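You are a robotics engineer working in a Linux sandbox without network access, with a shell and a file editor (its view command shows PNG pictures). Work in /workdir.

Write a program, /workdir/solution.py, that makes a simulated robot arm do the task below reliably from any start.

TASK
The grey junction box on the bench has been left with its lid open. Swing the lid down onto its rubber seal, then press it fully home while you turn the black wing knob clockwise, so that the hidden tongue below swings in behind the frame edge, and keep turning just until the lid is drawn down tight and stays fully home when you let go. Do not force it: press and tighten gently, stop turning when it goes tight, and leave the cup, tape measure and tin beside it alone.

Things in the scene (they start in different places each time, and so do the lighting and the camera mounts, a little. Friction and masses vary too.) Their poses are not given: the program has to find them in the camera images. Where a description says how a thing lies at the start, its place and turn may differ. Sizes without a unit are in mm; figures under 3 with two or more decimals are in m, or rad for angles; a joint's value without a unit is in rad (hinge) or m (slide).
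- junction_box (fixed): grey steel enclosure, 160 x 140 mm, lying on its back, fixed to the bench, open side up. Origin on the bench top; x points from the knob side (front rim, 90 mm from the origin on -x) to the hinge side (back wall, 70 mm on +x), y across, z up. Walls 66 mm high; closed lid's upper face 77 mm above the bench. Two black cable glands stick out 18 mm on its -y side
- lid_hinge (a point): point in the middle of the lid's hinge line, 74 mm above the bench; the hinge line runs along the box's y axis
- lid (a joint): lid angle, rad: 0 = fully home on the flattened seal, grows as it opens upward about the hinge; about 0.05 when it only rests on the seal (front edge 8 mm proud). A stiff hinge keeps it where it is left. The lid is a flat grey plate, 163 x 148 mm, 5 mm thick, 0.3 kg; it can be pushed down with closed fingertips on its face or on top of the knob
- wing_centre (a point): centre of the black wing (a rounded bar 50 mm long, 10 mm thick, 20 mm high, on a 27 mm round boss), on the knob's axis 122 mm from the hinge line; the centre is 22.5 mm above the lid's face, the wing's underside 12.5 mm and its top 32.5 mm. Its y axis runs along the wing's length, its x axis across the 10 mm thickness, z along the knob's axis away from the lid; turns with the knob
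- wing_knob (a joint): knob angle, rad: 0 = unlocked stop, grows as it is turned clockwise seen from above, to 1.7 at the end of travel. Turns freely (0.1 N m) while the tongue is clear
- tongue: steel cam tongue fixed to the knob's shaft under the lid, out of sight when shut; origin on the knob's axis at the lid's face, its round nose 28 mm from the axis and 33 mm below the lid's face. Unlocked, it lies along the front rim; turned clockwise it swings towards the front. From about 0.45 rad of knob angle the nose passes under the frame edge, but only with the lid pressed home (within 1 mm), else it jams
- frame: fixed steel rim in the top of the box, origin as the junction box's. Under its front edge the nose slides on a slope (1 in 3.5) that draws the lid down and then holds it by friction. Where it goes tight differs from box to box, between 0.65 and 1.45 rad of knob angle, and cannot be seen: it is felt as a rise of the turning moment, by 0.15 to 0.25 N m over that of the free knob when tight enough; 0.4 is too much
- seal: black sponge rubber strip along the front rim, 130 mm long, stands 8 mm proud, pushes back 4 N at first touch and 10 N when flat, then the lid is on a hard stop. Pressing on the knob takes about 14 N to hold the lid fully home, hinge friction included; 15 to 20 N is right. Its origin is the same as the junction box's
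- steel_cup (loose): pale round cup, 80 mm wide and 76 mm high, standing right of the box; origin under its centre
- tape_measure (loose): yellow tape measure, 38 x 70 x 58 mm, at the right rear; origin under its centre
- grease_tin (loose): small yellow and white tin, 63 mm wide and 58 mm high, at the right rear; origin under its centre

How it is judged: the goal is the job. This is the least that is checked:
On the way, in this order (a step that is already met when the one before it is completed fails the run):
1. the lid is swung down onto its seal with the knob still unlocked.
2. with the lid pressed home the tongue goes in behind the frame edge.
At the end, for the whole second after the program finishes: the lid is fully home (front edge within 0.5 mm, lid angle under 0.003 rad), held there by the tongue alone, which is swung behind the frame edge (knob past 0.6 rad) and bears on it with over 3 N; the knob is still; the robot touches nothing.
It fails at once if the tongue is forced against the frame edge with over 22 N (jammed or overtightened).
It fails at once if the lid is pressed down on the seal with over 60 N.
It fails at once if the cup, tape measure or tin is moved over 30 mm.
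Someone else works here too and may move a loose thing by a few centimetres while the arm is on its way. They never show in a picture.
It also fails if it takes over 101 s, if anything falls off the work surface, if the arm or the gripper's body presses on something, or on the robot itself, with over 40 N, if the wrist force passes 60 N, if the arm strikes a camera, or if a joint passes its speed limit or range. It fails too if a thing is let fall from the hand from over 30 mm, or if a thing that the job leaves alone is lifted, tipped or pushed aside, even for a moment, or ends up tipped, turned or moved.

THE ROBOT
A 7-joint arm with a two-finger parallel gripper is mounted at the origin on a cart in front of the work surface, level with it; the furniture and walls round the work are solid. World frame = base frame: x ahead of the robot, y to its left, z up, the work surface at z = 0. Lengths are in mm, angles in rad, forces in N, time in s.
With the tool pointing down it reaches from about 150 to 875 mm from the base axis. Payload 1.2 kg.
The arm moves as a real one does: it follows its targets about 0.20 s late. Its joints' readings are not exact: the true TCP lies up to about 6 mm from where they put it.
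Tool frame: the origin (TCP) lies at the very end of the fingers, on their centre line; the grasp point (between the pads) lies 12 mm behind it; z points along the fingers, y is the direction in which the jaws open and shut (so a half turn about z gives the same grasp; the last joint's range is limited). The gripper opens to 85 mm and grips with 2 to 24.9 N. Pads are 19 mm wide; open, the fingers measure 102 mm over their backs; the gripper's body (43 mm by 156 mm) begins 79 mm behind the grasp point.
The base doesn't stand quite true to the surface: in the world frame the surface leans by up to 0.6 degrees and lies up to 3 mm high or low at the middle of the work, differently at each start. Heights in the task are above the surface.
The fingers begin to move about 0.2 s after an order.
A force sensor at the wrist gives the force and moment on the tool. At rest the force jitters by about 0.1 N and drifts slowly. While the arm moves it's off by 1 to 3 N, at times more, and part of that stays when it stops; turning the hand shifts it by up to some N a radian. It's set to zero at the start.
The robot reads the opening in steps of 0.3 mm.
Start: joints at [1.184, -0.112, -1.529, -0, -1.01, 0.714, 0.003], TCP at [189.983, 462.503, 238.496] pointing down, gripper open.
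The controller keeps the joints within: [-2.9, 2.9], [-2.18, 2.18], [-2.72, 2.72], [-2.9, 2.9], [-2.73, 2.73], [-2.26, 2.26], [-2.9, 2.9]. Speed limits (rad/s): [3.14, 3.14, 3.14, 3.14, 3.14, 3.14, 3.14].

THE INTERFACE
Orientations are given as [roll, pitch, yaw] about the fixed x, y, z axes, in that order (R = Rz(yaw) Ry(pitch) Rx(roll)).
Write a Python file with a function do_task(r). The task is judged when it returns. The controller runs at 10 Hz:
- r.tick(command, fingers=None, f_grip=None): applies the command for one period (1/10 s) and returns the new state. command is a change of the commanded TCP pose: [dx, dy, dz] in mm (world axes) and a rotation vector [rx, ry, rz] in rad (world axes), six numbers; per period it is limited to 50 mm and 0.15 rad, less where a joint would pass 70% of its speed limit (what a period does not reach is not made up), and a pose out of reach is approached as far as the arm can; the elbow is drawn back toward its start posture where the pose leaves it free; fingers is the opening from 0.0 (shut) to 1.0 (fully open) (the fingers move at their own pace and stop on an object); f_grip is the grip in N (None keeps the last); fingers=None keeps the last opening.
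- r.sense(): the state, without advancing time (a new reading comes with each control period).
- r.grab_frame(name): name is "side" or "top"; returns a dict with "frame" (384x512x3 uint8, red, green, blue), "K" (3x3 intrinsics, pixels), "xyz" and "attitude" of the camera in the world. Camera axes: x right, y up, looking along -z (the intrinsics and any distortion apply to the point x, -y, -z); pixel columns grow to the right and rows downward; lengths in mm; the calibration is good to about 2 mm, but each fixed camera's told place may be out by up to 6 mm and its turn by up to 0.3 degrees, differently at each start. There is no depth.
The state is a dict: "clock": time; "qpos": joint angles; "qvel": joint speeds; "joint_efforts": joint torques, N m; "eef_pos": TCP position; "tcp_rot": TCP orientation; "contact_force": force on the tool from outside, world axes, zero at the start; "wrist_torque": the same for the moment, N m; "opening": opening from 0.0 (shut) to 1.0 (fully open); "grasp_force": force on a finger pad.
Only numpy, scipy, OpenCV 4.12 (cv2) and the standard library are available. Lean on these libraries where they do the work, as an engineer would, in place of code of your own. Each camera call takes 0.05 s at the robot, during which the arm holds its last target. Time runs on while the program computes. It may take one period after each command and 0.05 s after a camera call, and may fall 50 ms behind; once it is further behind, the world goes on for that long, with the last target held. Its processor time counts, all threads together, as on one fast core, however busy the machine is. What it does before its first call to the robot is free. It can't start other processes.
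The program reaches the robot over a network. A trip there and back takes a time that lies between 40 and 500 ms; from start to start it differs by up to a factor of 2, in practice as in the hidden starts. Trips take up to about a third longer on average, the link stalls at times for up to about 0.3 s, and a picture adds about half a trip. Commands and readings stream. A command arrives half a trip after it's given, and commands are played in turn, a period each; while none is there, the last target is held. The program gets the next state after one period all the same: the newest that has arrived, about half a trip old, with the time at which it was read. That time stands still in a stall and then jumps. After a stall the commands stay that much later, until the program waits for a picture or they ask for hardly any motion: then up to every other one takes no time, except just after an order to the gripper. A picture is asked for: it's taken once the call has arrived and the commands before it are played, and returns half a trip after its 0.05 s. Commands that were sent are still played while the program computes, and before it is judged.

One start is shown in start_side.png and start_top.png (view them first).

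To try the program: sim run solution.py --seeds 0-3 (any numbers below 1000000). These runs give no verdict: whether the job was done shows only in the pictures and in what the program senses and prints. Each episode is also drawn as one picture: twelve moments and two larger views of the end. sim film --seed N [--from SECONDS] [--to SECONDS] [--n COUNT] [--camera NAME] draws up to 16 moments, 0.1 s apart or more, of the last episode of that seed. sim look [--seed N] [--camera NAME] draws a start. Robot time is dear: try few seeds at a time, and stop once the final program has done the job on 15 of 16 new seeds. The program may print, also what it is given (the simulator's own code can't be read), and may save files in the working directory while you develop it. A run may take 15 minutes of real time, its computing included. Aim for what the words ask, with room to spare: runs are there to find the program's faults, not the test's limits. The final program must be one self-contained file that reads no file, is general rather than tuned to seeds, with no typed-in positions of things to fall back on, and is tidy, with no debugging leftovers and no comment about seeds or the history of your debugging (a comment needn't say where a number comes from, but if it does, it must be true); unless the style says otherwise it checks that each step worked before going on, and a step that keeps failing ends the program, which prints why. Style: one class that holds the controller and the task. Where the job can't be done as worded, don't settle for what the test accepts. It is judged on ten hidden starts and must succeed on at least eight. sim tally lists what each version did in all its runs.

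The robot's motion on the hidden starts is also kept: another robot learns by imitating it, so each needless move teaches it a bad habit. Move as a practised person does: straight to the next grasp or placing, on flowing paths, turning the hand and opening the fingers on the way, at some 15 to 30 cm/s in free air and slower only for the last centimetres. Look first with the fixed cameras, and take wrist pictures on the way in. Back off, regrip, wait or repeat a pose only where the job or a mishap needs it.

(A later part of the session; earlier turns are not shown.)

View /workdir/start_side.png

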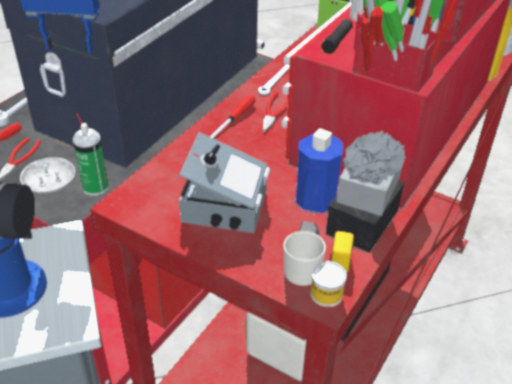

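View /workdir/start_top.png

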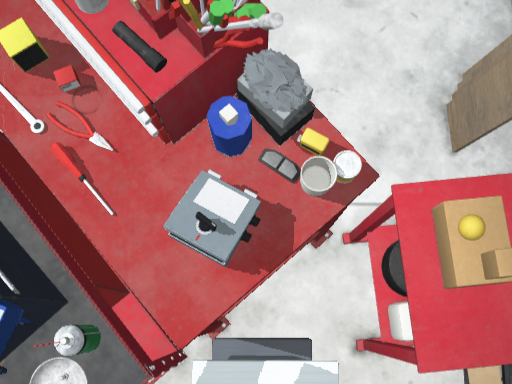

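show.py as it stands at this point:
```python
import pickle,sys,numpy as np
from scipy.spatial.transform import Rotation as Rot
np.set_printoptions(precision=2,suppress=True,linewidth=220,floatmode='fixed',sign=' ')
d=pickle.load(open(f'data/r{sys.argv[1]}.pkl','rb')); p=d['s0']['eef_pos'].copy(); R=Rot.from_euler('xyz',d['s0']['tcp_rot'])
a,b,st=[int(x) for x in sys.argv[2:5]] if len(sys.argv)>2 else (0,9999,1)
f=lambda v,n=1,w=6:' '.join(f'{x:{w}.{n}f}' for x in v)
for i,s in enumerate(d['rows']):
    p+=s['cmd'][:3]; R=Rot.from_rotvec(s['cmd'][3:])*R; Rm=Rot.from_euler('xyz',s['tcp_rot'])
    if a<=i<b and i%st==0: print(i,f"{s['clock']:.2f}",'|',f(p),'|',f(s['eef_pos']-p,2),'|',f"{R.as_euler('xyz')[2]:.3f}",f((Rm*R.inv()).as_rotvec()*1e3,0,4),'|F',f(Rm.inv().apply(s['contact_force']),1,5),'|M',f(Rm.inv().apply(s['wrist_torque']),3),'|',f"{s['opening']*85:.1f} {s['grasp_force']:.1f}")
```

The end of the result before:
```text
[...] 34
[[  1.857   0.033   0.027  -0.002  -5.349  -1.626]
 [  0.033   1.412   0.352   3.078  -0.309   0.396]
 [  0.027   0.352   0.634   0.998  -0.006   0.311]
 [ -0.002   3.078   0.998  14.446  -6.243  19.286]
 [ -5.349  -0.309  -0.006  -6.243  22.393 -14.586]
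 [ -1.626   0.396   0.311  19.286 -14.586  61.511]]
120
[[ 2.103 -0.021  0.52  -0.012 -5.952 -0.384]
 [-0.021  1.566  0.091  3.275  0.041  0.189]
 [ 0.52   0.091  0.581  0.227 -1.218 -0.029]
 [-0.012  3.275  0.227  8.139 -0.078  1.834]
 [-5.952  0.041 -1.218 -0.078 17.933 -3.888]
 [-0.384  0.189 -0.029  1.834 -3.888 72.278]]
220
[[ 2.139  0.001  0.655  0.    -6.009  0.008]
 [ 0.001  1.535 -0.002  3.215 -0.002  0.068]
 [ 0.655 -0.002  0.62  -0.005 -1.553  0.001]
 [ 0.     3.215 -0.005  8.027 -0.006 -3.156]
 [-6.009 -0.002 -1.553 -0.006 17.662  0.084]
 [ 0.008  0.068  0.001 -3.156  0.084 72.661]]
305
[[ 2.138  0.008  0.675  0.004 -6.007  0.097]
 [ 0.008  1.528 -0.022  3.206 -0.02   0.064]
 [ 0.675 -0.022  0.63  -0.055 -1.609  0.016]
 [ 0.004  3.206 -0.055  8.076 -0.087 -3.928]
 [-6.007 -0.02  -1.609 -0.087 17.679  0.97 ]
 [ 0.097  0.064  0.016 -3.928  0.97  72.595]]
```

```bash
cd /workdir; cat > solution.py <<'E'
"""Shut the junction box and lock it with its wing knob, all in one grasp.

Both fixed cameras locate the lid. The hand takes the wing, swings the lid down
by it, presses it home, turns until the moment rises, and lets go.
Units: mm, rad, N, N m.
"""
from types import SimpleNamespace

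import cv2
import numpy as np
from scipy.ndimage import map_coordinates
from scipy.optimize import least_squares
from scipy.spatial.transform import Rotation as Rot

DT = 0.1
UP = np.array([0.0, 0.0, 1.0])

# Lid frame: origin in the middle of the hinge line, x away from the knob, z out of the face.
HINGE_HEIGHT = 74.0
LID = np.array([[-166, -74, 3], [-3, -74, 3], [-3, 74, 3], [-166, 74, 3]], float)
LABEL = np.array([[-83.5, -50.6, 3.3], [-11.3, -50.6, 3.3], [-11.3, 50.6, 3.3], [-83.5, 50.6, 3.3]])
KNOB = np.array([-122.0, 0.0, 3.0])     # where the knob's axis meets the face
BOSS_TOP, WING_TOP = 12.5, 32.5         # above the face

# The hand.
JAWS_ACROSS_WING = Rot.from_matrix([[0, -1, 0], [-1, 0, 0], [0, 0, -1]])
FULL_OPENING = 85.0
STRADDLE = 46.0                         # opening with which the wing is approached
TIP_HEIGHT = 18.0                       # fingertips above the face when gripping
GRIP = 24.9

# How the arm gives way per newton of downward press: up, outward (mm) and in pitch (rad).
GIVE_UP, GIVE_OUT, GIVE_PITCH = 0.62, 0.68, 0.0018
SIDE_GAIN = 0.08                        # mm per period for each newton of side load
PRESS_GAIN = 0.1                        # share of the press error taken out per period

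PRESS, FIRM_PRESS = 17.5, 20.0
FORCE_LIMIT = 35.0
FREE_MOMENT = 0.1
TIGHT_RISE = 0.2
MOMENT_LIMIT = 0.42
TWIST_STIFFNESS = 2.6                   # N m per rad of hand turn against a tight tongue
PAST_EDGE = 0.57                        # resistance before this knob angle is a jam
LAST_ANGLE = 1.62
TRIES = 3


class StepFailed(Exception):
    """A step did not work; the message says why."""


class BoxCloser:
    def __init__(self, robot):
        self.robot = robot
        self.state = robot.sense()
        self.pos = self.state["eef_pos"].copy()         # commanded TCP pose
        self.rot = self.hand_rot()
        self.start = self.pos, self.rot
        self.box = None                                 # hinge x, y, z, yaw, lid angle as seen
        self.lid = self.knob = 0.0                      # commanded joint angles of the box
        self.tip_height = TIP_HEIGHT
        self.offset = np.zeros(3)                       # correction that sheds side loads
        self.preload = 0.0                              # press the command is offset for
        self.force_zero = np.zeros(3)
        self.moment_zero = 0.0

    # ------------------------------------------------------------------ task

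    def run(self):
        try:
            self.take_wing()
            self.swing_lid()
            self.lock()
            self.check_held()
            print("Done: the lid is home and locked.")
        except StepFailed as reason:
            print(f"Stopped: {reason}.")
        if self.opening() < STRADDLE - 5:
            self.let_go()

    def take_wing(self):
        for attempt in range(TRIES):
            if attempt:
                self.let_go()
                self.travel([self.pos, self.pos + 80 * UP, self.start[0]], self.start[1])
            self.look()
            self.tip_height, self.offset = TIP_HEIGHT, np.zeros(3)
            self.approach()
            self.grip()
            if self.opening() > 20:
                self.regrip_above_boss()
            if 7 < self.opening() < 15:
                return
        raise StepFailed("the fingers did not get hold of the wing")

    def approach(self):
        goal, rot = self.grasp_pose()
        out = -rot.apply(UP)
        self.travel([self.pos, goal + 120 * out, goal + 70 * out, goal], rot, STRADDLE)

    def grip(self):
        """Close on the wing, zeroing the wrist sensor while the fingers are still clear."""
        free, steady = [self.state], 0
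        for _ in range(25):
            self.command(self.pos, self.rot, 0.0)
            if self.opening() > STRADDLE - 3:
                free.append(self.state)
            steady = steady + 1 if self.state["grasp_force"] > GRIP / 2 else 0
            if steady == 2 or self.opening() < 3:
                break
        self.force_zero = np.median([s["contact_force"] for s in free[-4:]], axis=0)
        self.moment_zero = np.median([self.twist(s) for s in free[-4:]])

    def regrip_above_boss(self):
        self.open_fingers()
        self.tip_height += 7
        goal, rot = self.grasp_pose()
        self.travel([self.pos, goal], rot)
        self.grip()

    def swing_lid(self):
        """Carry the knob round the hinge and lean on it as the lid meets the seal."""
        seen = self.lid
        for share in self.ease(0.5 + seen / 0.45):
            self.lid = seen * (1 - share)
            self.preload = 6.0 * np.clip(1 - self.lid / 0.05, 0, 1)
            self.comply()
        self.press_home(PRESS)
        home = self.box[2] + KNOB[2] + self.tip_height
        if self.state["eef_pos"][2] > home + 15:
            raise StepFailed("something holds the lid open")

    def press_home(self, force):
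        first = self.preload
        for share in self.ease(0.7):
            self.preload = first + share * (force - first)
            self.comply()
        for _ in range(3):
            self.comply()
        for _ in range(50):
            if self.force()[2] > force - 2:
                return
            self.comply(force)
        raise StepFailed("the lid gives no firm stop to press against")

    def lock(self):
        unlocked, force = self.knob, PRESS
        for _ in range(TRIES):
            if self.turn_until_tight(force):
                return
            jammed = self.knob
            for share in self.ease(1.0):
                self.knob = jammed + share * (unlocked - jammed)
                self.comply(force)
            force = FIRM_PRESS
            self.press_home(force)
        raise StepFailed("the tongue keeps jamming on the frame edge")

    def turn_until_tight(self, force):
        """Turn clockwise under the press. True when tight, False when the tongue jams.

        The command never leads the measured angle by more than the moment still
        wanted allows, so neither lag nor a stalled link can overtighten the knob.
        """
        moving = self.knob + 0.06
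        angles, moments = [], []
        speed = 0.0
        for _ in range(300):
            angle = self.hand_angle()
            angles.append(angle)
            moments.append(self.twist(self.state) - self.moment_zero)
            free = [m for a, m in zip(angles, moments) if max(moving, angle - 0.35) < a < angle - 0.12]
            moment = np.mean(moments[-3:])
            rise = moment - (np.median(free) if len(free) > 2 else FREE_MOMENT)
            if angle < PAST_EDGE:
                if rise > 0.13:
                    return False
            elif rise > TIGHT_RISE - 0.02 or moment > MOMENT_LIMIT:
                return True
            if angle > LAST_ANGLE:
                raise StepFailed("the knob reached the end of its travel without going tight")
            wanted = TIGHT_RISE - rise - (moments[-1] - moment)
            lead = min(0.065, 0.012 + wanted / TWIST_STIFFNESS) + 0.4 * max(0.0, 0.5 - angle)
            speed = np.clip((angle + lead - self.knob) / DT, 0.0, min(0.3, speed + 0.08))
            self.knob += speed * DT
            self.comply(force)
        raise StepFailed("the knob does not turn")

    def check_held(self):
        """Take the press off: a lid that the tongue holds does not lift the hand."""
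        pressed = self.state["eef_pos"][2]
        self.ease_off()
        lift = self.state["eef_pos"][2] - pressed
        if lift > 3.0:
            raise StepFailed(f"the lid sprang back {lift:.1f} mm when the press came off")

    def ease_off(self):
        first = self.preload
        last = first - self.force()[2]
        for share in self.ease(0.7):
            self.preload = first + share * (last - first)
            self.comply()
        for _ in range(3):
            self.comply()

    def let_go(self):
        if self.force()[2] > 8:
            self.ease_off()
        self.open_fingers()
        self.travel([self.pos, self.pos - 70 * self.rot.apply(UP)], self.rot)

    def open_fingers(self):
        for _ in range(15):
            self.command(self.pos, self.rot, STRADDLE)
            if self.opening() > 32:
                break

    # ---------------------------------------------------------------- motion

    def command(self, pos, rot, opening=None):
        step = np.r_[pos - self.pos, (rot * self.rot.inv()).as_rotvec()]
        fingers = None if opening is None else opening / FULL_OPENING
        self.state = self.robot.tick(step, fingers=fingers, f_grip=GRIP)
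        self.pos, self.rot = pos, rot

    def travel(self, controls, rot, opening=None):
        """Follow a Bezier curve briskly, turning on the way and slowing for the end."""
        t = np.linspace(0, 1, 200)[:, None, None]
        curve = np.array(controls)[None]
        while curve.shape[1] > 1:
            curve = (1 - t) * curve[:, :-1] + t * curve[:, 1:]
        curve = curve[:, 0]
        arc = np.r_[0, np.cumsum(np.linalg.norm(np.diff(curve, axis=0), axis=1))]
        first, turn = self.rot, (rot * self.rot.inv()).as_rotvec()
        done = speed = 0.0
        while done < arc[-1]:
            speed = min(speed + 500 * DT, 270.0, 30 + 2.4 * (arc[-1] - done))
            done = min(done + speed * DT, arc[-1])
            pos = np.array([np.interp(done, arc, axis) for axis in curve.T])
            share = np.sin(np.pi / 2 * min(1.0, done / (0.92 * arc[-1]))) ** 2
            self.command(pos, Rot.from_rotvec(share * turn) * first, opening)

    def comply(self, press=None):
        """One period with the wing in hand: yield to side loads and hold the press, if given."""
        force = self.force()
        if np.linalg.norm(force) > FORCE_LIMIT:
            raise StepFailed("the load on the hand is too high")
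        pos, rot = self.grasp_pose()
        axis = rot.apply(UP)
        self.offset += np.clip(SIDE_GAIN * (force - axis * (axis @ force)), -0.6, 0.6)
        if press is not None:
            self.preload += np.clip(PRESS_GAIN * (press - force[2]), -0.6, 0.6)
        outward = np.r_[pos[:2], 0.0] / np.linalg.norm(pos[:2])
        give = self.preload * (GIVE_UP * UP + GIVE_OUT * outward)
        pitch = Rot.from_rotvec(self.preload * GIVE_PITCH * np.cross(UP, outward))
        self.command(pos + self.offset - give, pitch * rot)

    def grasp_pose(self):
        """TCP pose on the wing for the commanded lid and knob angles."""
        lid = self.lid_rot(self.box[3], self.lid)
        pos = self.box[:3] + lid.apply(KNOB + self.tip_height * UP)
        return pos, lid * Rot.from_euler("z", -self.knob) * JAWS_ACROSS_WING

    @staticmethod
    def ease(seconds):
        """Shares from 0 to 1, one per period, starting and ending at rest."""
        return np.sin(np.linspace(0, np.pi / 2, round(seconds / DT) + 1)[1:]) ** 2

    # --------------------------------------------------------------- sensing

    def opening(self):
        return self.state["opening"] * FULL_OPENING

    def force(self):
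        return self.state["contact_force"] - self.force_zero

    def hand_rot(self):
        return Rot.from_euler("xyz", self.state["tcp_rot"])

    def hand_angle(self):
        """Knob angle as the hand's measured turn gives it, with the lid down."""
        wing = self.hand_rot() * JAWS_ACROSS_WING.inv()
        return -(self.lid_rot(self.box[3], 0.0).inv() * wing).as_rotvec()[2]

    @staticmethod
    def twist(state):
        """Moment about the fingers' axis that resists a clockwise turn."""
        return -Rot.from_euler("xyz", state["tcp_rot"]).apply(UP) @ state["wrist_torque"]

    # ---------------------------------------------------------------- vision

    def look(self):
        for _ in range(TRIES):
            views = [self.view(name) for name in ("side", "top")]
            for guess in self.label_poses(views)[:3]:
                box, misfit = self.fit_lid(views, guess)
                knob, match = self.find_wing(views[1], box)
                if misfit < 0.6 and match > 0.6:
                    self.box, self.lid, self.knob = box, box[4], np.clip(knob, 0.05, 0.25)
                    return
        raise StepFailed("the cameras do not show the lid and its knob")

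    def view(self, name):
        shot = self.robot.grab_frame(name)
        axes = np.diag([1, -1, -1]) @ Rot.from_euler("xyz", shot["attitude"]).as_matrix().T
        return SimpleNamespace(image=shot["frame"], place=shot["xyz"], shift=np.zeros(2),
                               matrix=shot["K"] @ np.c_[axes, -axes @ shot["xyz"]])

    @staticmethod
    def lid_rot(yaw, angle):
        return Rot.from_euler("ZY", [yaw, angle])

    def to_world(self, box, points):
        return self.lid_rot(box[3], box[4]).apply(points) + box[:3]

    def project(self, view, box, points):
        """Pixels of points given in the lid frame."""
        rays = self.to_world(box, points) @ view.matrix[:, :3].T + view.matrix[:, 3]
        return rays[..., :2] / rays[..., 2:] + view.shift

    @staticmethod
    def white_quads(image):
        """Corners of the pale four-sided patches that are about the label's size."""
        paleness, quads = image.min(axis=2), []
        for level in range(245, 80, -10):
            mask = (paleness > level).astype(np.uint8)
            for contour in cv2.findContours(mask, cv2.RETR_LIST, cv2.CHAIN_APPROX_SIMPLE)[0]:
                area = cv2.contourArea(contour)
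                hull = cv2.convexHull(contour)
                if not 400 < area < 2500 or len(hull) < 4:
                    continue
                quad = cv2.approxPolyN(hull, 4).reshape(-1, 2).astype(np.float32)[::-1].copy()
                is_new = all(np.linalg.norm(quad.mean(0) - q.mean(0)) > 1.5 for q in quads)
                if len(quad) == 4 and is_new and area > 0.85 * cv2.contourArea(quad):
                    quads.append(quad.astype(float))
        return quads

    def label_poses(self, views):
        """Rough box poses from patches that triangulate to the label's shape, best first."""
        side_quads, top_quads = (self.white_quads(view.image) for view in views)
        found = []
        for side in side_quads:
            for top in top_quads:
                for pairing in range(4):
                    points = cv2.triangulatePoints(views[0].matrix, views[1].matrix,
                                                   np.roll(side, pairing, axis=0).T, top.T)
                    points = (points[:3] / points[3]).T
                    if 50 < points[:, 2].mean() < 160:
                        found += [self.pose_from_corners(np.roll(points, i, axis=0)) for i in range(4)]
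        found.sort(key=lambda item: item[0])
        return [box for error, box in found if error < 8 and box[4] > 0]

    def pose_from_corners(self, corners):
        along = corners[1] + corners[2] - corners[0] - corners[3]
        across = corners[2] + corners[3] - corners[0] - corners[1]
        box = np.array([0, 0, 0, np.arctan2(-across[0], across[1]),
                        np.arctan2(-along[2], np.hypot(*along[:2]))])
        box[:3] = corners.mean(0) - self.to_world(box, LABEL).mean(0)
        return np.abs(self.to_world(box, LABEL) - corners).mean(), box

    def fit_lid(self, views, guess):
        """Fit the label's and lid's edges in both views; returns the pose and its misfit in pixels.

        Each view may shift by a few pixels, which takes up its calibration error.
        """
        def misfits(params):
            errors = []
            for view, shift, (points, normals, places) in zip(views, params[5:].reshape(2, 2), edges):
                view.shift = shift
                errors.append((self.project(view, params, points) * normals).sum(1) - places)
            return np.concatenate(errors)

        def cost(params):
            errors = misfits(params)
            robust = errors / (1 + (errors / 0.5) ** 2) ** 0.25
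            return np.r_[robust, params[5:] / 2, (params[2] - HINGE_HEIGHT) / 2]

        params = np.r_[guess, np.zeros(4)]
        for view in views:
            view.shift = np.zeros(2)
        for reach in (4.0, 3.0, 2.5):
            edges = [self.find_edges(view, params, reach) for view in views]
            params = least_squares(cost, params, x_scale=[1, 1, 1, 0.01, 0.01, 1, 1, 1, 1]).x
            misfit = np.median(np.abs(misfits(params)))
        return params[:5], misfit

    def find_edges(self, view, box, reach):
        """Model edge points, their image normals, and where along these the image edge lies."""
        eye = self.lid_rot(box[3], box[4]).inv().apply(view.place - box[:3])
        lines = [(LABEL[i], LABEL[(i + 1) % 4]) for i in range(4)]
        for i in (0, 2, 3):     # the lid's free edges, unless their rim shows beside them
            a, b = LID[i], LID[(i + 1) % 4]
            if np.cross(b - a, UP) @ (eye - a) < 100 * np.linalg.norm(b - a):
                lines.append((a, b))
        steps = np.arange(-reach, reach + 0.01, 0.25)
        points, normals, places = [], [], []
        for a, b in lines:
            line = a + np.linspace(0.1, 0.9, 24)[:, None] * (b - a)
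            pixels = self.project(view, box, line)
            du, dv = pixels[-1] - pixels[0]
            normal = np.array([-dv, du]) / np.hypot(du, dv)
            scan = pixels[:, None] + steps[:, None] * normal
            colours = np.stack([map_coordinates(view.image[..., c], [scan[..., 1], scan[..., 0]],
                                                output=float, order=1) for c in range(3)], axis=-1)
            weight = np.linalg.norm(np.diff(colours, axis=1), axis=-1) ** 3 + 1e-9
            points.append(line)
            normals.append(np.tile(normal, (len(line), 1)))
            places.append(pixels @ normal + weight @ (steps[1:] + steps[:-1]) / 2 / weight.sum(1))
        return np.vstack(points), np.vstack(normals), np.concatenate(places)

    def find_wing(self, view, box):
        """Knob angle whose drawn outline best matches the dark patch, and the match (0 to 1)."""
        size, zoom = 40, 4
        centre = self.project(view, box, KNOB + 20 * UP)
        corner = centre - (size - 1) / 2
        patch = cv2.getRectSubPix(view.image.max(axis=2), (size, size), tuple(centre)).astype(float)
        black, grey = np.percentile(patch, [3, 60])
        dark = np.clip(1.5 - (patch - black) / (0.4 * (grey - black) + 1), 0, 1)
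        dark = cv2.resize(dark.astype(np.float32), None, fx=zoom, fy=zoom)

        turn = np.linspace(0, 2 * np.pi, 16, endpoint=False)
        ring = np.c_[np.cos(turn), np.sin(turn), np.zeros(16)]
        bar = 5 * ring + np.outer(np.where(turn < np.pi, 20, -20), [0, 1, 0])
        boss = np.vstack([13.5 * ring + z * UP for z in (2.0, BOSS_TOP)])
        wing = np.vstack([bar + z * UP for z in (BOSS_TOP, WING_TOP)])
        angles, matches = np.arange(-0.1, 0.5, 0.02), []
        for angle in angles:
            drawn = np.zeros_like(dark)
            for part in (boss, Rot.from_euler("z", -angle).apply(wing)):
                pixels = (self.project(view, box, KNOB + part) - corner + 0.5) * zoom - 0.5
                cv2.fillConvexPoly(drawn, cv2.convexHull(np.round(16 * pixels).astype(np.int32)), 1, shift=4)
            matches.append(cv2.matchTemplate(dark, drawn[zoom:-zoom, zoom:-zoom], cv2.TM_CCOEFF_NORMED).max())
        return angles[np.argmax(matches)], max(matches)


def do_task(r):
    BoxCloser(r).run()
E
cat > tv2.py <<'E'
import pickle,time,glob,numpy as np, solution as S
np.set_printoptions(precision=3,suppress=True,linewidth=200)
class R:
    def __init__(s,d): s.d=d
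    def sense(s): return s.d['s']
    def grab_frame(s,n): return s.d[n]
for f in sorted(glob.glob('data/c*.pkl'))+sorted(glob.glob('data/r*.pkl')):
    d=pickle.load(open(f,'rb'))
    if 's0' in d: d=dict(s=d['s0'],side=d['frames'][0][2],top=d['frames'][1][2])
    b=S.BoxCloser(R(d)); t=time.process_time(); v=[b.view(n) for n in('side','top')]; G=b.label_poses(v); box,m=b.fit_lid(v,G[0]); k=b.find_wing(v[1],box)
    print(f,len(G),box,round(m,2),np.array(k),v[0].shift,v[1].shift,round(time.process_time()-t,2))
E
python3 tv2.py
cat > mk.sh <<'E'
cat solution.py logw.py > dev.py
cat >> dev.py <<'F'
def _wrap(name):
    f=getattr(BoxCloser,name)
    def g(self,*a):
        out=f(self,*a); self.robot.notes.append((name,len(self.robot.rows),dict(box=self.box,knob=self.knob,off=self.offset.copy(),pre=self.preload,F0=self.force_zero,M0=self.moment_zero,out=out))); return out
    setattr(BoxCloser,name,g)
for _n in 'look approach grip swing_lid turn_until_tight check_held let_go'.split(): _wrap(_n)
F
E
cat > plot.py <<'E'
import pickle,sys,numpy as np,cv2
from scipy.spatial.transform import Rotation as Rot
import solution as S
np.set_printoptions(precision=1,suppress=True,linewidth=200)
def panel(x,ys,xr,yr,title,grid):
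    im=np.full((260,480,3),255,np.uint8); X=lambda v:(np.asarray(v)-xr[0])/(xr[1]-xr[0])*479; Y=lambda v:259-(np.asarray(v)-yr[0])/(yr[1]-yr[0])*259
    for g in np.arange(np.ceil(yr[0]/grid[1])*grid[1],yr[1],grid[1]): cv2.line(im,(0,int(Y(g))),(479,int(Y(g))),(215,)*3); cv2.putText(im,f'{g:.3g}' if abs(g)>1e-9 else '0',(0,int(Y(g))),0,.35,(0,0,0))
    for g in np.arange(0,xr[1],grid[0]): cv2.line(im,(int(X(g)),0),(int(X(g)),259),(215,)*3); cv2.putText(im,f'{g:.3g}',(int(X(g)),257),0,.35,(0,0,0))
    for y,c in zip(ys,[(0,0,220),(0,150,0),(220,0,0),(0,0,0)]): cv2.polylines(im,[np.c_[X(x),Y(y)].astype(np.int32)],False,c)
    cv2.putText(im,title,(60,14),0,.45,(0,0,0)); cv2.rectangle(im,(0,0),(479,259),(0,0,0)); return im
out=[]
for n in sys.argv[1:]:
    d=pickle.load(open(f'data/r{n}.pkl','rb')); rows=d['rows']; N={k:(i,v) for k,i,v in d['notes']}
    t=np.array([s['clock'] for s in rows]); P=np.array([s['eef_pos'] for s in rows]); R=Rot.from_euler('xyz',[s['tcp_rot'] for s in rows])
    g=N['grip'][1]; box=g['box']; F=R.inv().apply(np.array([s['contact_force'] for s in rows])-g['F0'])*[1,1,-1]; M=np.array([S.BoxCloser.twist(s) for s in rows])-g['M0']
    B=Rot.from_euler('z',box[3]); W=(B.inv()*R*S.JAWS_ACROSS_WING.inv()); ang=-W.as_rotvec()[:,2]; L=B.inv().apply(P-box[:3])-S.KNOB
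    a=N['swing_lid'][0]; b=N.get('turn_until_tight',(len(rows)-1,))[0]; c=N.get('check_held',(len(rows)-1,))[0]
    A=np.array([np.c_[np.eye(2),Rot.from_euler('z',-x).as_matrix()[:2,1]] for x in ang[a+4:b]]); z=np.linalg.lstsq(A.reshape(-1,3),L[a+4:b,:2].ravel())[0]
    fr=np.median(M[a:b][(ang[a:b]>ang[b]-.4)&(ang[a:b]<ang[b]-.15)])
    tilt=np.degrees(np.arccos(-R[b].apply([0,0,1])[2]))
    print(n,[(k,round(t[i-1],1)) for k,i,v in d['notes'] if i],'\n   box',box[:2],box[3:].round(2).tolist(),'k0',round(g['knob'],2),'open',round(rows[N['grip'][0]]['opening']*85,1),'axis/e',z,'h',L[[a,b,c],2],f'tight {ang[b]:.2f} free {fr:.3f} rise {np.convolve(M[b-2:c],np.ones(3)/3,"valid").max()-fr:.3f} end {M[c-3:c].mean()-fr:.3f} tilt {tilt:.1f} Fend',F[c],'Fafter',F[-1],'Mafter',M[-4:].mean().round(3))
    out.append(np.hstack([panel(t,F.T,(0,24),(-10,24),f'{n} F tool x y z',(2,5)),panel(t,[M,ang/4],(0,24),(-.15,.45),'M, angle/4',(2,.1)),panel(ang[a:c],[M[a:c]],(0,1.7),(-.05,.45),'M vs angle',(.2,.1)),panel(t,L.T,(0,24),(-15,35),'tcp rel knob',(2,5))]))
cv2.imwrite('pics/plot.png',np.vstack(out))
E
```

```text
data/c0.pkl 1 [547.713  10.7    74.983  -1.087   0.51 ] 0.16 [0.12 0.94] [-1.63  -0.902] [-0.283 -2.554] 0.23
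data/c1.pkl 1 [470.234 214.678  73.089  -0.186   0.376] 0.24 [0.16  0.918] [2.262 1.104] [-2.924  1.419] 0.24
data/c2.pkl 2 [518.103  98.039  74.988  -0.699   0.432] 0.23 [0.14  0.905] [-0.801 -2.574] [-0.217 -1.596] 0.26
data/c3.pkl 3 [522.786 179.243  73.39   -0.24    0.297] 0.26 [0.14  0.906] [ 0.566 -0.093] [-1.686  0.163] 0.23
data/c4.pkl 2 [477.897 148.743  73.624  -1.3     0.47 ] 0.1 [0.2   0.942] [ 0.213 -0.553] [0.122 0.698] 0.2
data/c5.pkl 1 [526.098 148.231  74.09   -1.279   0.33 ] 0.22 [0.18  0.925] [-0.613 -1.702] [-0.137 -0.468] 0.22
data/c6.pkl 1 [574.957 136.387  74.166  -0.488   0.541] 0.18 [0.22  0.937] [ 0.536 -2.43 ] [1.372 0.758] 0.16
data/c7.pkl 1 [471.059 207.164  73.745  -0.324   0.462] 0.19 [0.18  0.911] [-1.508 -1.634] [-0.544 -1.51 ] 0.2
data/r0.pkl 2 [518.103  98.039  74.988  -0.699   0.432] 0.23 [0.14  0.905] [-0.801 -2.574] [-0.217 -1.596] 0.23
```

```bash
cd /workdir; sh mk.sh; sim run dev.py --seeds 0-1; sim run dev.py --seeds 6-6; python3 plot.py 1 2 3
```

View /workdir/pics/plot.png

```text
seed 0: ran (17.07 s, 0.14 s of it while the program computed)
  peaks (forces smoothed over 0.04 s; joint_speed as a share of its limit): {'wrist_N': 19.72, 'joint_speed': 0.32}
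  printed:
    Done: the lid is home and locked.
    log 1
seed 1: ran (18.49 s, 0.22 s of it while the program computed)
  peaks (forces smoothed over 0.04 s; joint_speed as a share of its limit): {'wrist_N': 19.64, 'joint_speed': 0.27}
  printed:
    Done: the lid is home and locked.
    log 2
seed 0 drawn, picture: /workdir/pics/film_11_0.png
seed 1 drawn, picture: /workdir/pics/film_11_1.png
2 run
seed 6: ran (19.18 s, 0.11 s of it while the program computed)
  peaks (forces smoothed over 0.04 s; joint_speed as a share of its limit): {'wrist_N': 19.25, 'joint_speed': 0.28}
  printed:
    Done: the lid is home and locked.
    log 3
seed 6 drawn, picture: /workdir/pics/film_12_6.png
1 run
1 [('approach', np.float64(3.3)), ('grip', np.float64(4.1)), ('swing_lid', np.float64(6.7)), ('turn_until_tight', np.float64(13.1)), ('check_held', np.float64(14.1)), ('let_go', np.float64(15.6))] 
   box [547.7  10.7] [-1.09, 0.51] k0 0.12 open 10.0 axis/e [-3.2 -1.4  4.8] h [21.8 21.6 21.8] tight 0.99 free 0.136 rise 0.196 end 0.191 tilt 0.2 Fend [ 0.2 -0.5  3.4] Fafter [-4.  -4.5  0.2] Mafter 0.051
2 [('approach', np.float64(2.8)), ('grip', np.float64(3.7)), ('swing_lid', np.float64(6.0)), ('turn_until_tight', np.float64(14.4)), ('check_held', np.float64(15.4)), ('let_go', np.float64(17.0))] 
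   box [470.2 214.7] [-0.19, 0.38] k0 0.16 open 9.8 axis/e [-1.4 -1.9  4.6] h [22.5 22.3 22.5] tight 1.34 free 0.096 rise 0.231 end 0.231 tilt 2.1 Fend [ 0.6 -0.3  5. ] Fafter [ 5.5 -0.1  1.8] Mafter 0.002
3 [('approach', np.float64(3.0)), ('grip', np.float64(3.9)), ('swing_lid', np.float64(6.6)), ('turn_until_tight', np.float64(15.1)), ('check_held', np.float64(16.1)), ('let_go', np.float64(17.7))] 
   box [575.  136.4] [-0.49, 0.54] k0 0.22 open 9.8 axis/e [-5.1 -4.1  7.4] h [23.7 23.6 23.8] tight 1.25 free -0.017 rise 0.202 end 0.198 tilt 0.9 Fend [ 1.9 -0.3  3. ] Fafter [-2.8 -3.5  0. ] Mafter -0.146
```

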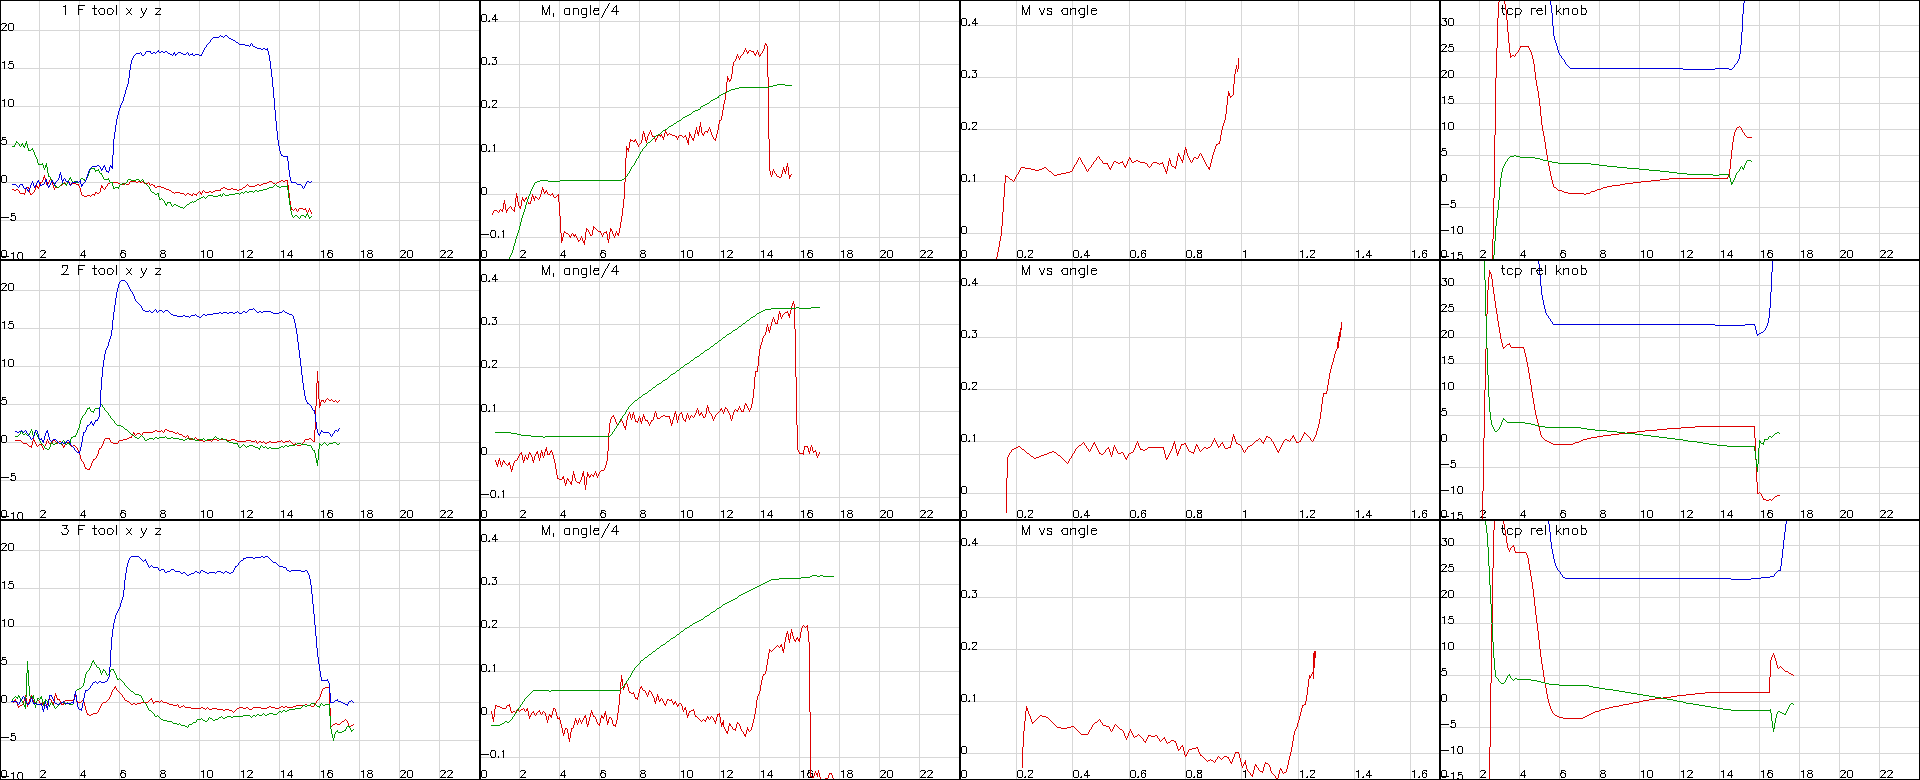

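```bash
cd /workdir; python3 show.py 3 0 40 1; python3 show.py 1 24 38 1;  python3 show.py 2 19 33 1; python3 show.py 2 144 170 1; python3 - <<'E'
import pickle
for i in range(4):
    d=pickle.load(open(f'/workdir/data/r{i}.pkl','rb')); print(d['s0']['eef_pos'],d['rows'][0]['eef_pos'],d['s0']['tcp_rot'],d['rows'][0]['tcp_rot'])
E
```

View /workdir/pics/film_12_6.png

```text
0 0.59 |  190.2  457.4  234.1 |  -3.79   3.39  -0.27 | -1.958    0   -0    0 |F  -0.0  -0.1  -0.0 |M  0.016  0.002  0.005 | 84.9 0.0
1 0.70 |  197.7  450.9  234.5 | -11.33   9.87  -0.76 | -1.958   -0   -1    1 |F  -0.1   0.3  -0.1 |M -0.047 -0.009  0.028 | 84.9 0.0
2 0.79 |  209.1  441.1  235.3 | -20.58  18.78  -0.94 | -1.961   -0   -6    4 |F   0.2   0.6  -0.0 |M -0.026  0.002 -0.009 | 84.9 0.0
3 0.90 |  224.2  428.1  236.2 | -28.97  28.73   1.02 | -1.967    2  -18    9 |F  -0.2   0.3   0.1 |M -0.028 -0.003 -0.006 | 75.9 0.0
4 0.95 |  243.2  411.8  237.2 | -43.22  42.14   1.13 | -1.978   -3  -37   20 |F  -0.7   0.7   0.4 |M -0.029 -0.011 -0.006 | 69.7 0.0
5 0.95 |  263.6  394.2  238.2 | -63.67  59.75   0.12 | -1.995  -13  -65   37 |F  -0.7   0.7   0.4 |M -0.029 -0.011 -0.006 | 69.7 0.0
6 1.19 |  284.1  376.6  239.1 | -52.21  50.97   2.11 | -2.015  -19  -82   46 |F  -0.2  -0.3  -0.7 |M -0.015  0.018 -0.002 | 46.6 0.0
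7 1.29 |  304.5  358.9  239.8 | -59.15  56.55   1.99 | -2.039  -37 -117   53 |F   0.8  -1.0  -0.2 |M  0.035  0.071 -0.001 | 46.1 0.0
8 1.39 |  324.9  341.3  240.3 | -78.21  72.03   1.99 | -2.065  -39 -141   85 |F  -0.7   5.2   0.4 |M -0.423 -0.060 -0.008 | 46.1 0.0
9 1.49 |  345.3  323.6  240.6 | -82.09  77.15   1.95 | -2.092  -49 -172  102 |F   0.2   0.8   0.3 |M -0.009 -0.024 -0.011 | 46.1 0.0
10 1.59 |  365.6  305.8  240.6 | -85.40  77.95   1.81 | -2.120  -59 -188  115 |F   0.8   0.4  -0.6 |M  0.020 -0.004  0.007 | 46.1 0.0
11 1.70 |  386.0  288.1  240.2 | -84.57  77.52   2.41 | -2.146  -63 -196  120 |F   0.0   0.8   0.2 |M  0.052 -0.011  0.006 | 46.1 0.0
12 1.80 |  406.3  270.3  239.4 | -83.35  76.53   3.45 | -2.171  -69 -203  120 |F  -0.2  -0.9   0.2 |M  0.154  0.026  0.007 | 46.1 0.0
13 1.90 |  426.5  252.4  238.0 | -83.11  76.68   5.17 | -2.193  -68 -199  116 |F   0.1   0.3   0.3 |M  0.104 -0.027  0.000 | 46.1 0.0
14 1.99 |  446.6  234.5  235.7 | -85.03  78.99   7.56 | -2.213  -66 -192  112 |F  -0.0   0.1   0.3 |M  0.094 -0.021  0.005 | 46.1 0.0
15 2.09 |  466.4  216.6  232.1 | -84.46  79.26  10.93 | -2.228  -61 -176  101 |F  -0.5   0.6   0.2 |M  0.145 -0.020  0.000 | 46.1 0.0
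16 2.19 |  485.7  198.7  226.2 | -83.88  79.29  16.30 | -2.239  -53 -152   87 |F  -0.1  -0.6   1.2 |M  0.168 -0.019 -0.002 | 46.1 0.0
17 2.30 |  502.1  182.5  215.5 | -78.29  76.31  25.67 | -2.246  -41 -121   66 |F  -0.5   0.3  -0.1 |M  0.195 -0.033  0.006 | 46.1 0.0
18 2.39 |  508.5  174.1  199.8 | -66.15  68.33  39.48 | -2.248  -31  -93   48 |F  -0.4  -0.1   0.9 |M  0.197 -0.035 -0.001 | 46.1 0.0
19 2.50 |  506.2  173.5  185.3 | -42.03  49.21  50.11 | -2.248  -19  -62   27 |F   0.4  -0.7  -0.9 |M  0.215 -0.060  0.021 | 46.1 0.0
20 2.60 |  502.2  175.2  175.0 | -18.55  28.79  54.17 | -2.248  -10  -40    9 |F   0.1  -0.2  -0.9 |M  0.203 -0.047  0.009 | 46.1 0.0
21 2.70 |  498.6  176.9  167.5 |   0.51  10.61  51.29 | -2.248   -4  -26   -5 |F  -0.4  -0.6  -0.3 |M  0.255 -0.053  0.005 | 46.1 0.0
22 2.80 |  495.8  178.4  161.9 |  10.20   0.09  44.67 | -2.248   -1  -15   -9 |F   1.0  -1.0   0.1 |M  0.276 -0.004  0.015 | 46.1 0.0
23 2.90 |  493.5  179.6  157.6 |  15.49  -3.23  38.39 | -2.248    3  -16  -10 |F   0.2  -0.7   0.2 |M  0.243 -0.054  0.008 | 46.1 0.0
24 2.99 |  492.1  180.3  155.0 |  15.01  -3.68  31.23 | -2.248    4  -13   -9 |F   0.3  -0.4   0.1 |M  0.269 -0.053  0.003 | 46.1 0.0
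25 3.10 |  492.1  180.3  155.0 |  11.78  -2.41  20.87 | -2.248    4  -10   -9 |F  -0.5  -0.2   0.0 |M  0.246 -0.059  0.013 | 46.1 0.0
26 3.20 |  492.1  180.3  155.0 |   8.51  -0.63  12.84 | -2.248    4   -7   -8 |F  -0.5  -0.2  -0.1 |M  0.260 -0.034  0.005 | 46.1 0.0
27 3.30 |  492.1  180.3  155.0 |   5.71   1.30   7.82 | -2.248    4   -5   -6 |F   0.1  -0.5   0.2 |M  0.242 -0.037  0.011 | 46.1 0.0
28 3.40 |  492.1  180.3  155.0 |   3.79   3.47   5.52 | -2.248    4   -6   -4 |F   0.0  -0.1   0.1 |M  0.251 -0.036  0.030 | 46.1 0.0
29 3.49 |  492.1  180.3  155.0 |   3.02   4.32   4.93 | -2.248    4   -7   -2 |F   0.1  -0.4   0.1 |M  0.254 -0.041  0.012 | 42.3 0.0
30 3.60 |  492.1  180.3  155.0 |   3.40   3.21   4.79 | -2.248    4   -8   -5 |F   0.1  -0.4  -0.0 |M  0.234 -0.031  0.020 | 29.8 0.0
31 3.70 |  492.1  180.3  155.0 |   3.58   2.68   4.79 | -2.248    4   -9   -7 |F   0.0  -0.3   0.2 |M  0.239 -0.032 -0.001 | 16.8 0.0
32 3.80 |  492.1  180.3  155.0 |   2.53   3.54   5.35 | -2.248    2   -6   -9 |F   0.7   1.2  -1.5 |M -0.104  0.068  0.002 | 9.8 24.9
33 3.90 |  492.1  180.3  155.0 |   2.47   3.53   5.30 | -2.248    3   -6   -9 |F  -0.2   1.5   0.3 |M -0.137 -0.103  0.021 | 9.8 24.9
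34 3.99 |  491.7  180.6  154.6 |   2.90   3.27   5.67 | -2.249    6   -2   -9 |F  -0.2   1.7   0.9 |M -0.161 -0.075  0.020 | 9.8 24.9
35 4.09 |  490.6  181.2  153.4 |   3.97   2.67   6.89 | -2.250   14   10   -8 |F  -0.1   1.8   1.1 |M -0.226 -0.053  0.038 | 9.8 24.9
36 4.18 |  489.0  182.1  151.3 |   5.62   1.79   8.93 | -2.252   25   29   -8 |F   0.1   2.1  -0.3 |M -0.267 -0.013  0.061 | 9.8 24.9
37 4.30 |  486.9  183.2  148.5 |   7.74   0.59  11.76 | -2.255   38   50   -9 |F  -1.0   3.3  -1.6 |M -0.521 -0.193  0.045 | 9.8 25.0
38 4.38 |  484.4  184.7  144.9 |   9.67  -0.62  14.71 | -2.259   51   73   -9 |F  -1.8   3.8  -1.6 |M -0.661 -0.301  0.046 | 9.8 25.0
39 4.50 |  481.7  186.3  140.6 |  10.52  -1.35  16.78 | -2.263   60   90   -8 |F  -1.9   4.1  -1.9 |M -0.799 -0.404  0.075 | 9.8 25.0
24 3.02 |  505.2   91.5  161.8 |   4.50  -8.11  33.00 | -2.763   -6  -14  -10 |F  -3.1  -3.7  -3.5 |M  0.391 -0.157 -0.028 | 46.1 0.0
25 3.12 |  504.0   93.8  157.0 |   7.20  -8.73  27.78 | -2.763   -3  -14  -11 |F  -3.0  -3.5  -2.2 |M  0.375 -0.121 -0.049 | 46.1 0.0
26 3.22 |  503.1   95.6  153.4 |   7.50  -7.30  23.04 | -2.763   -2  -12  -10 |F  -2.7  -3.4  -2.7 |M  0.368 -0.110 -0.035 | 46.1 0.0
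27 3.31 |  502.9   95.9  152.8 |   6.44  -4.05  16.83 | -2.763   -1  -11   -8 |F  -3.1  -3.7  -2.4 |M  0.382 -0.105 -0.042 | 46.1 0.0
28 3.42 |  502.9   95.9  152.8 |   4.81   0.40  10.81 | -2.763   -0  -10   -5 |F  -2.5  -3.2  -2.4 |M  0.360 -0.119 -0.031 | 46.1 0.0
29 3.52 |  502.9   95.9  152.8 |   3.44   3.86   7.60 | -2.763    1   -9   -2 |F  -2.9  -2.7  -1.9 |M  0.322 -0.128 -0.029 | 46.1 0.0
30 3.62 |  502.9   95.9  152.8 |   3.65   3.47   5.95 | -2.763    0  -10   -4 |F  -2.8  -3.3  -2.2 |M  0.365 -0.117 -0.034 | 46.1 0.0
31 3.73 |  502.9   95.9  152.8 |   3.56   3.78   5.29 | -2.763    0  -10   -4 |F  -2.7  -3.2  -2.2 |M  0.369 -0.103 -0.024 | 38.8 0.0
32 3.83 |  502.9   95.9  152.8 |   3.78   3.27   5.01 | -2.763    0  -11   -5 |F  -3.0  -3.3  -2.4 |M  0.366 -0.129 -0.028 | 26.6 0.0
33 3.92 |  502.9   95.9  152.8 |   3.95   2.75   4.89 | -2.763    0  -11   -7 |F  -3.0  -3.3  -2.2 |M  0.365 -0.114 -0.032 | 14.6 0.0
34 4.03 |  502.9   95.9  152.8 |   4.28   1.92   4.41 | -2.763   -2   -8  -16 |F  -3.6  -3.1  -2.4 |M  0.345 -0.228  0.033 | 10.0 24.0
35 4.11 |  502.9   95.9  152.8 |   4.26   1.90   4.40 | -2.763   -1   -8  -14 |F  -4.3  -2.7  -1.7 |M  0.244 -0.358  0.078 | 10.0 24.1
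36 4.22 |  502.9   96.3  152.4 |   4.33   1.50   4.86 | -2.763    4   -7  -12 |F  -4.6  -2.9  -2.2 |M  0.289 -0.376  0.054 | 10.0 24.1
37 4.31 |  502.5   97.4  151.0 |   4.72   0.44   6.26 | -2.764   17   -1  -11 |F  -4.5  -3.1  -2.3 |M  0.302 -0.364  0.056 | 10.0 24.1
19 2.70 |  366.5  234.2  137.9 |  12.92   0.02  30.04 | -1.906    7  -10  -10 |F  -0.0  -1.6   0.7 |M  0.194 -0.040 -0.000 | 46.1 0.0
20 2.80 |  366.3  234.3  137.4 |  10.41   0.03  21.46 | -1.906    7   -8   -9 |F  -0.2  -1.5   0.6 |M  0.179 -0.045 -0.019 | 46.1 0.0
21 2.89 |  366.3  234.3  137.4 |   7.97   0.61  14.81 | -1.906    8   -7   -8 |F  -0.4  -1.4   1.0 |M  0.187 -0.040 -0.027 | 46.1 0.0
22 2.99 |  366.3  234.3  137.4 |   5.61   1.47   9.25 | -1.906    7   -6   -7 |F  -0.2  -1.6   1.2 |M  0.205 -0.027 -0.005 | 46.1 0.0
23 3.10 |  366.3  234.3  137.4 |   3.70   2.77   5.89 | -1.906    7   -5   -4 |F  -0.3  -1.6   1.1 |M  0.196 -0.042 -0.028 | 46.1 0.0
24 3.19 |  366.3  234.3  137.4 |   2.54   4.08   4.77 | -1.906    8   -4   -2 |F  -0.9  -1.2   1.1 |M  0.153 -0.078 -0.012 | 46.1 0.0
25 3.31 |  366.3  234.3  137.4 |   2.97   3.28   4.27 | -1.906    8   -5   -3 |F  -0.3  -1.7   1.0 |M  0.200 -0.005 -0.035 | 36.1 0.0
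26 3.40 |  366.3  234.3  137.4 |   3.12   3.12   4.37 | -1.906    8   -6   -4 |F  -0.3  -1.6   0.7 |M  0.190 -0.025 -0.018 | 24.4 0.0
27 3.49 |  366.3  234.3  137.4 |   3.20   3.07   4.52 | -1.906    9   -6   -4 |F  -0.4  -1.7   0.9 |M  0.175 -0.039 -0.019 | 12.5 0.0
28 3.59 |  366.3  234.3  137.4 |   2.55   3.27   4.72 | -1.906    8   -4  -10 |F  -0.7  -0.7   1.5 |M -0.044 -0.083 -0.029 | 9.8 24.8
29 3.69 |  366.3  234.3  137.4 |   2.55   3.27   4.73 | -1.906    8   -4  -10 |F  -0.6  -0.7   1.7 |M -0.025 -0.085 -0.015 | 9.8 24.8
30 3.79 |  365.9  234.4  136.9 |   2.95   3.15   5.29 | -1.906   11    2   -9 |F  -0.8  -0.6   2.1 |M -0.033 -0.057  0.006 | 9.8 24.8
31 3.90 |  364.9  234.6  135.2 |   4.00   2.89   6.99 | -1.907   14   18   -9 |F  -1.1  -0.0   2.4 |M -0.104 -0.133  0.037 | 9.8 24.8
32 4.00 |  363.2  235.0  132.4 |   5.64   2.47   9.72 | -1.909   19   42   -8 |F  -1.8   0.7   2.4 |M -0.252 -0.253  0.038 | 9.8 24.8
144 15.20 |  336.5  238.3   93.6 |  16.42  -2.44   4.88 | -3.115   -2  -40    5 |F  -0.9  -0.3  -5.7 |M  0.185 -0.853 -0.342 | 9.8 25.1
145 15.30 |  336.5  238.2   93.6 |  16.44  -2.42   4.90 | -3.115   -2  -40    5 |F  -0.5  -0.3  -4.3 |M  0.204 -0.816 -0.349 | 9.8 25.1
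146 15.40 |  336.4  238.2   93.6 |  16.50  -2.41   4.91 | -3.115   -2  -40    5 |F  -0.5  -0.4  -3.6 |M  0.236 -0.770 -0.349 | 9.8 25.1
147 15.51 |  336.4  238.2   93.6 |  16.50  -2.40   4.92 | -3.115   -2  -40    5 |F  -0.4  -0.4  -3.4 |M  0.233 -0.759 -0.337 | 9.8 25.1
148 15.53 |  336.4  238.2   93.6 |  16.50  -2.40   4.92 | -3.115   -2  -40    5 |F  -0.4  -0.5  -3.3 |M  0.248 -0.764 -0.350 | 9.8 25.1
149 15.70 |  336.4  238.2   93.6 |  16.49  -2.39   4.92 | -3.115   -3  -40    4 |F  -0.7  -1.2  -2.7 |M  0.344 -0.823 -0.374 | 9.8 25.1
150 15.78 |  336.4  238.2   93.6 |  16.48  -2.38   4.92 | -3.115   -3  -40    4 |F  -0.8  -1.1  -2.7 |M  0.331 -0.838 -0.365 | 9.8 25.1
151 15.88 |  336.4  238.2   93.6 |   2.87  -4.79   2.92 | -3.115  -13   -6   -3 |F   8.4  -3.1   0.3 |M  0.228  0.323 -0.034 | 17.1 0.0
152 15.99 |  336.4  238.2   93.6 |   4.22   1.00   3.33 | -3.115   -3  -15    4 |F   3.6  -0.2   0.7 |M -0.024 -0.048 -0.021 | 30.4 0.0
153 16.10 |  336.4  238.2   93.6 |   3.68   0.48   3.46 | -3.115   -4  -13    3 |F   4.5  -0.5  -0.1 |M  0.012  0.014 -0.021 | 43.1 0.0
154 16.19 |  336.4  238.2   98.6 |   2.80   0.55  -1.46 | -3.115   -5  -11    3 |F   4.6  -0.3   0.2 |M  0.001  0.018 -0.020 | 45.6 0.0
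155 16.28 |  336.4  238.2  108.6 |   2.86   1.39 -11.08 | -3.115   -4  -12    4 |F   4.3  -0.1   0.3 |M -0.010  0.009 -0.037 | 45.8 0.0
156 16.40 |  336.5  238.3  123.6 |   2.64   1.54 -25.21 | -3.115   -4  -11    5 |F   4.8  -0.5   0.2 |M  0.026  0.052 -0.037 | 46.1 0.0
157 16.49 |  336.5  238.3  136.2 |   3.05   1.94 -35.83 | -3.115   -4  -11    3 |F   4.6  -0.2   0.3 |M -0.008  0.032 -0.022 | 46.1 0.0
158 16.60 |  336.5  238.3  145.8 |   2.66   1.73 -39.42 | -3.115   -5   -9    1 |F   4.6  -0.3   0.7 |M  0.029  0.021 -0.039 | 46.1 0.0
159 16.70 |  336.5  238.3  153.1 |   3.13   2.08 -35.73 | -3.115   -5  -10    0 |F   4.4  -0.1   0.3 |M  0.004  0.017 -0.023 | 46.1 0.0
160 16.80 |  336.5  238.3  158.6 |   3.64   2.44 -28.55 | -3.115   -3  -11   -1 |F   4.5  -0.2   0.0 |M  0.024  0.022 -0.028 | 46.1 0.0
161 16.90 |  336.5  238.3  162.8 |   3.83   2.49 -21.37 | -3.115   -3  -12   -1 |F   4.2  -0.4   0.1 |M  0.010  0.005 -0.012 | 46.1 0.0
162 17.00 |  336.5  238.3  163.6 |   3.85   2.30 -13.05 | -3.115   -2  -12   -2 |F   4.5  -0.2  -0.3 |M  0.016  0.027 -0.024 | 46.1 0.0
[188.32091523 461.55388072 236.1594175 ] [188.33440816 461.58627576 236.17785022] [ 3.1387443  -0.00702827 -1.96054075] [ 3.13874146 -0.00693515 -1.96054377]
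[186.38484914 460.68778374 233.79986056] [186.42523093 460.79249188 233.79923033] [ 3.13877864 -0.01167098 -1.95764738] [ 3.13877518 -0.0113159  -1.95764434]
[186.24220235 460.69210486 233.79910574] [186.33115629 460.75416042 233.78374579] [ 3.13854486 -0.01183747 -1.95725194] [ 3.13863404 -0.01151951 -1.95731351]
[186.36095215 460.64940052 233.8044722 ] [186.35857766 460.78467169 233.78343446] [ 3.13865376 -0.01182945 -1.9576102 ] [ 3.13864289 -0.01142224 -1.95751306]
```

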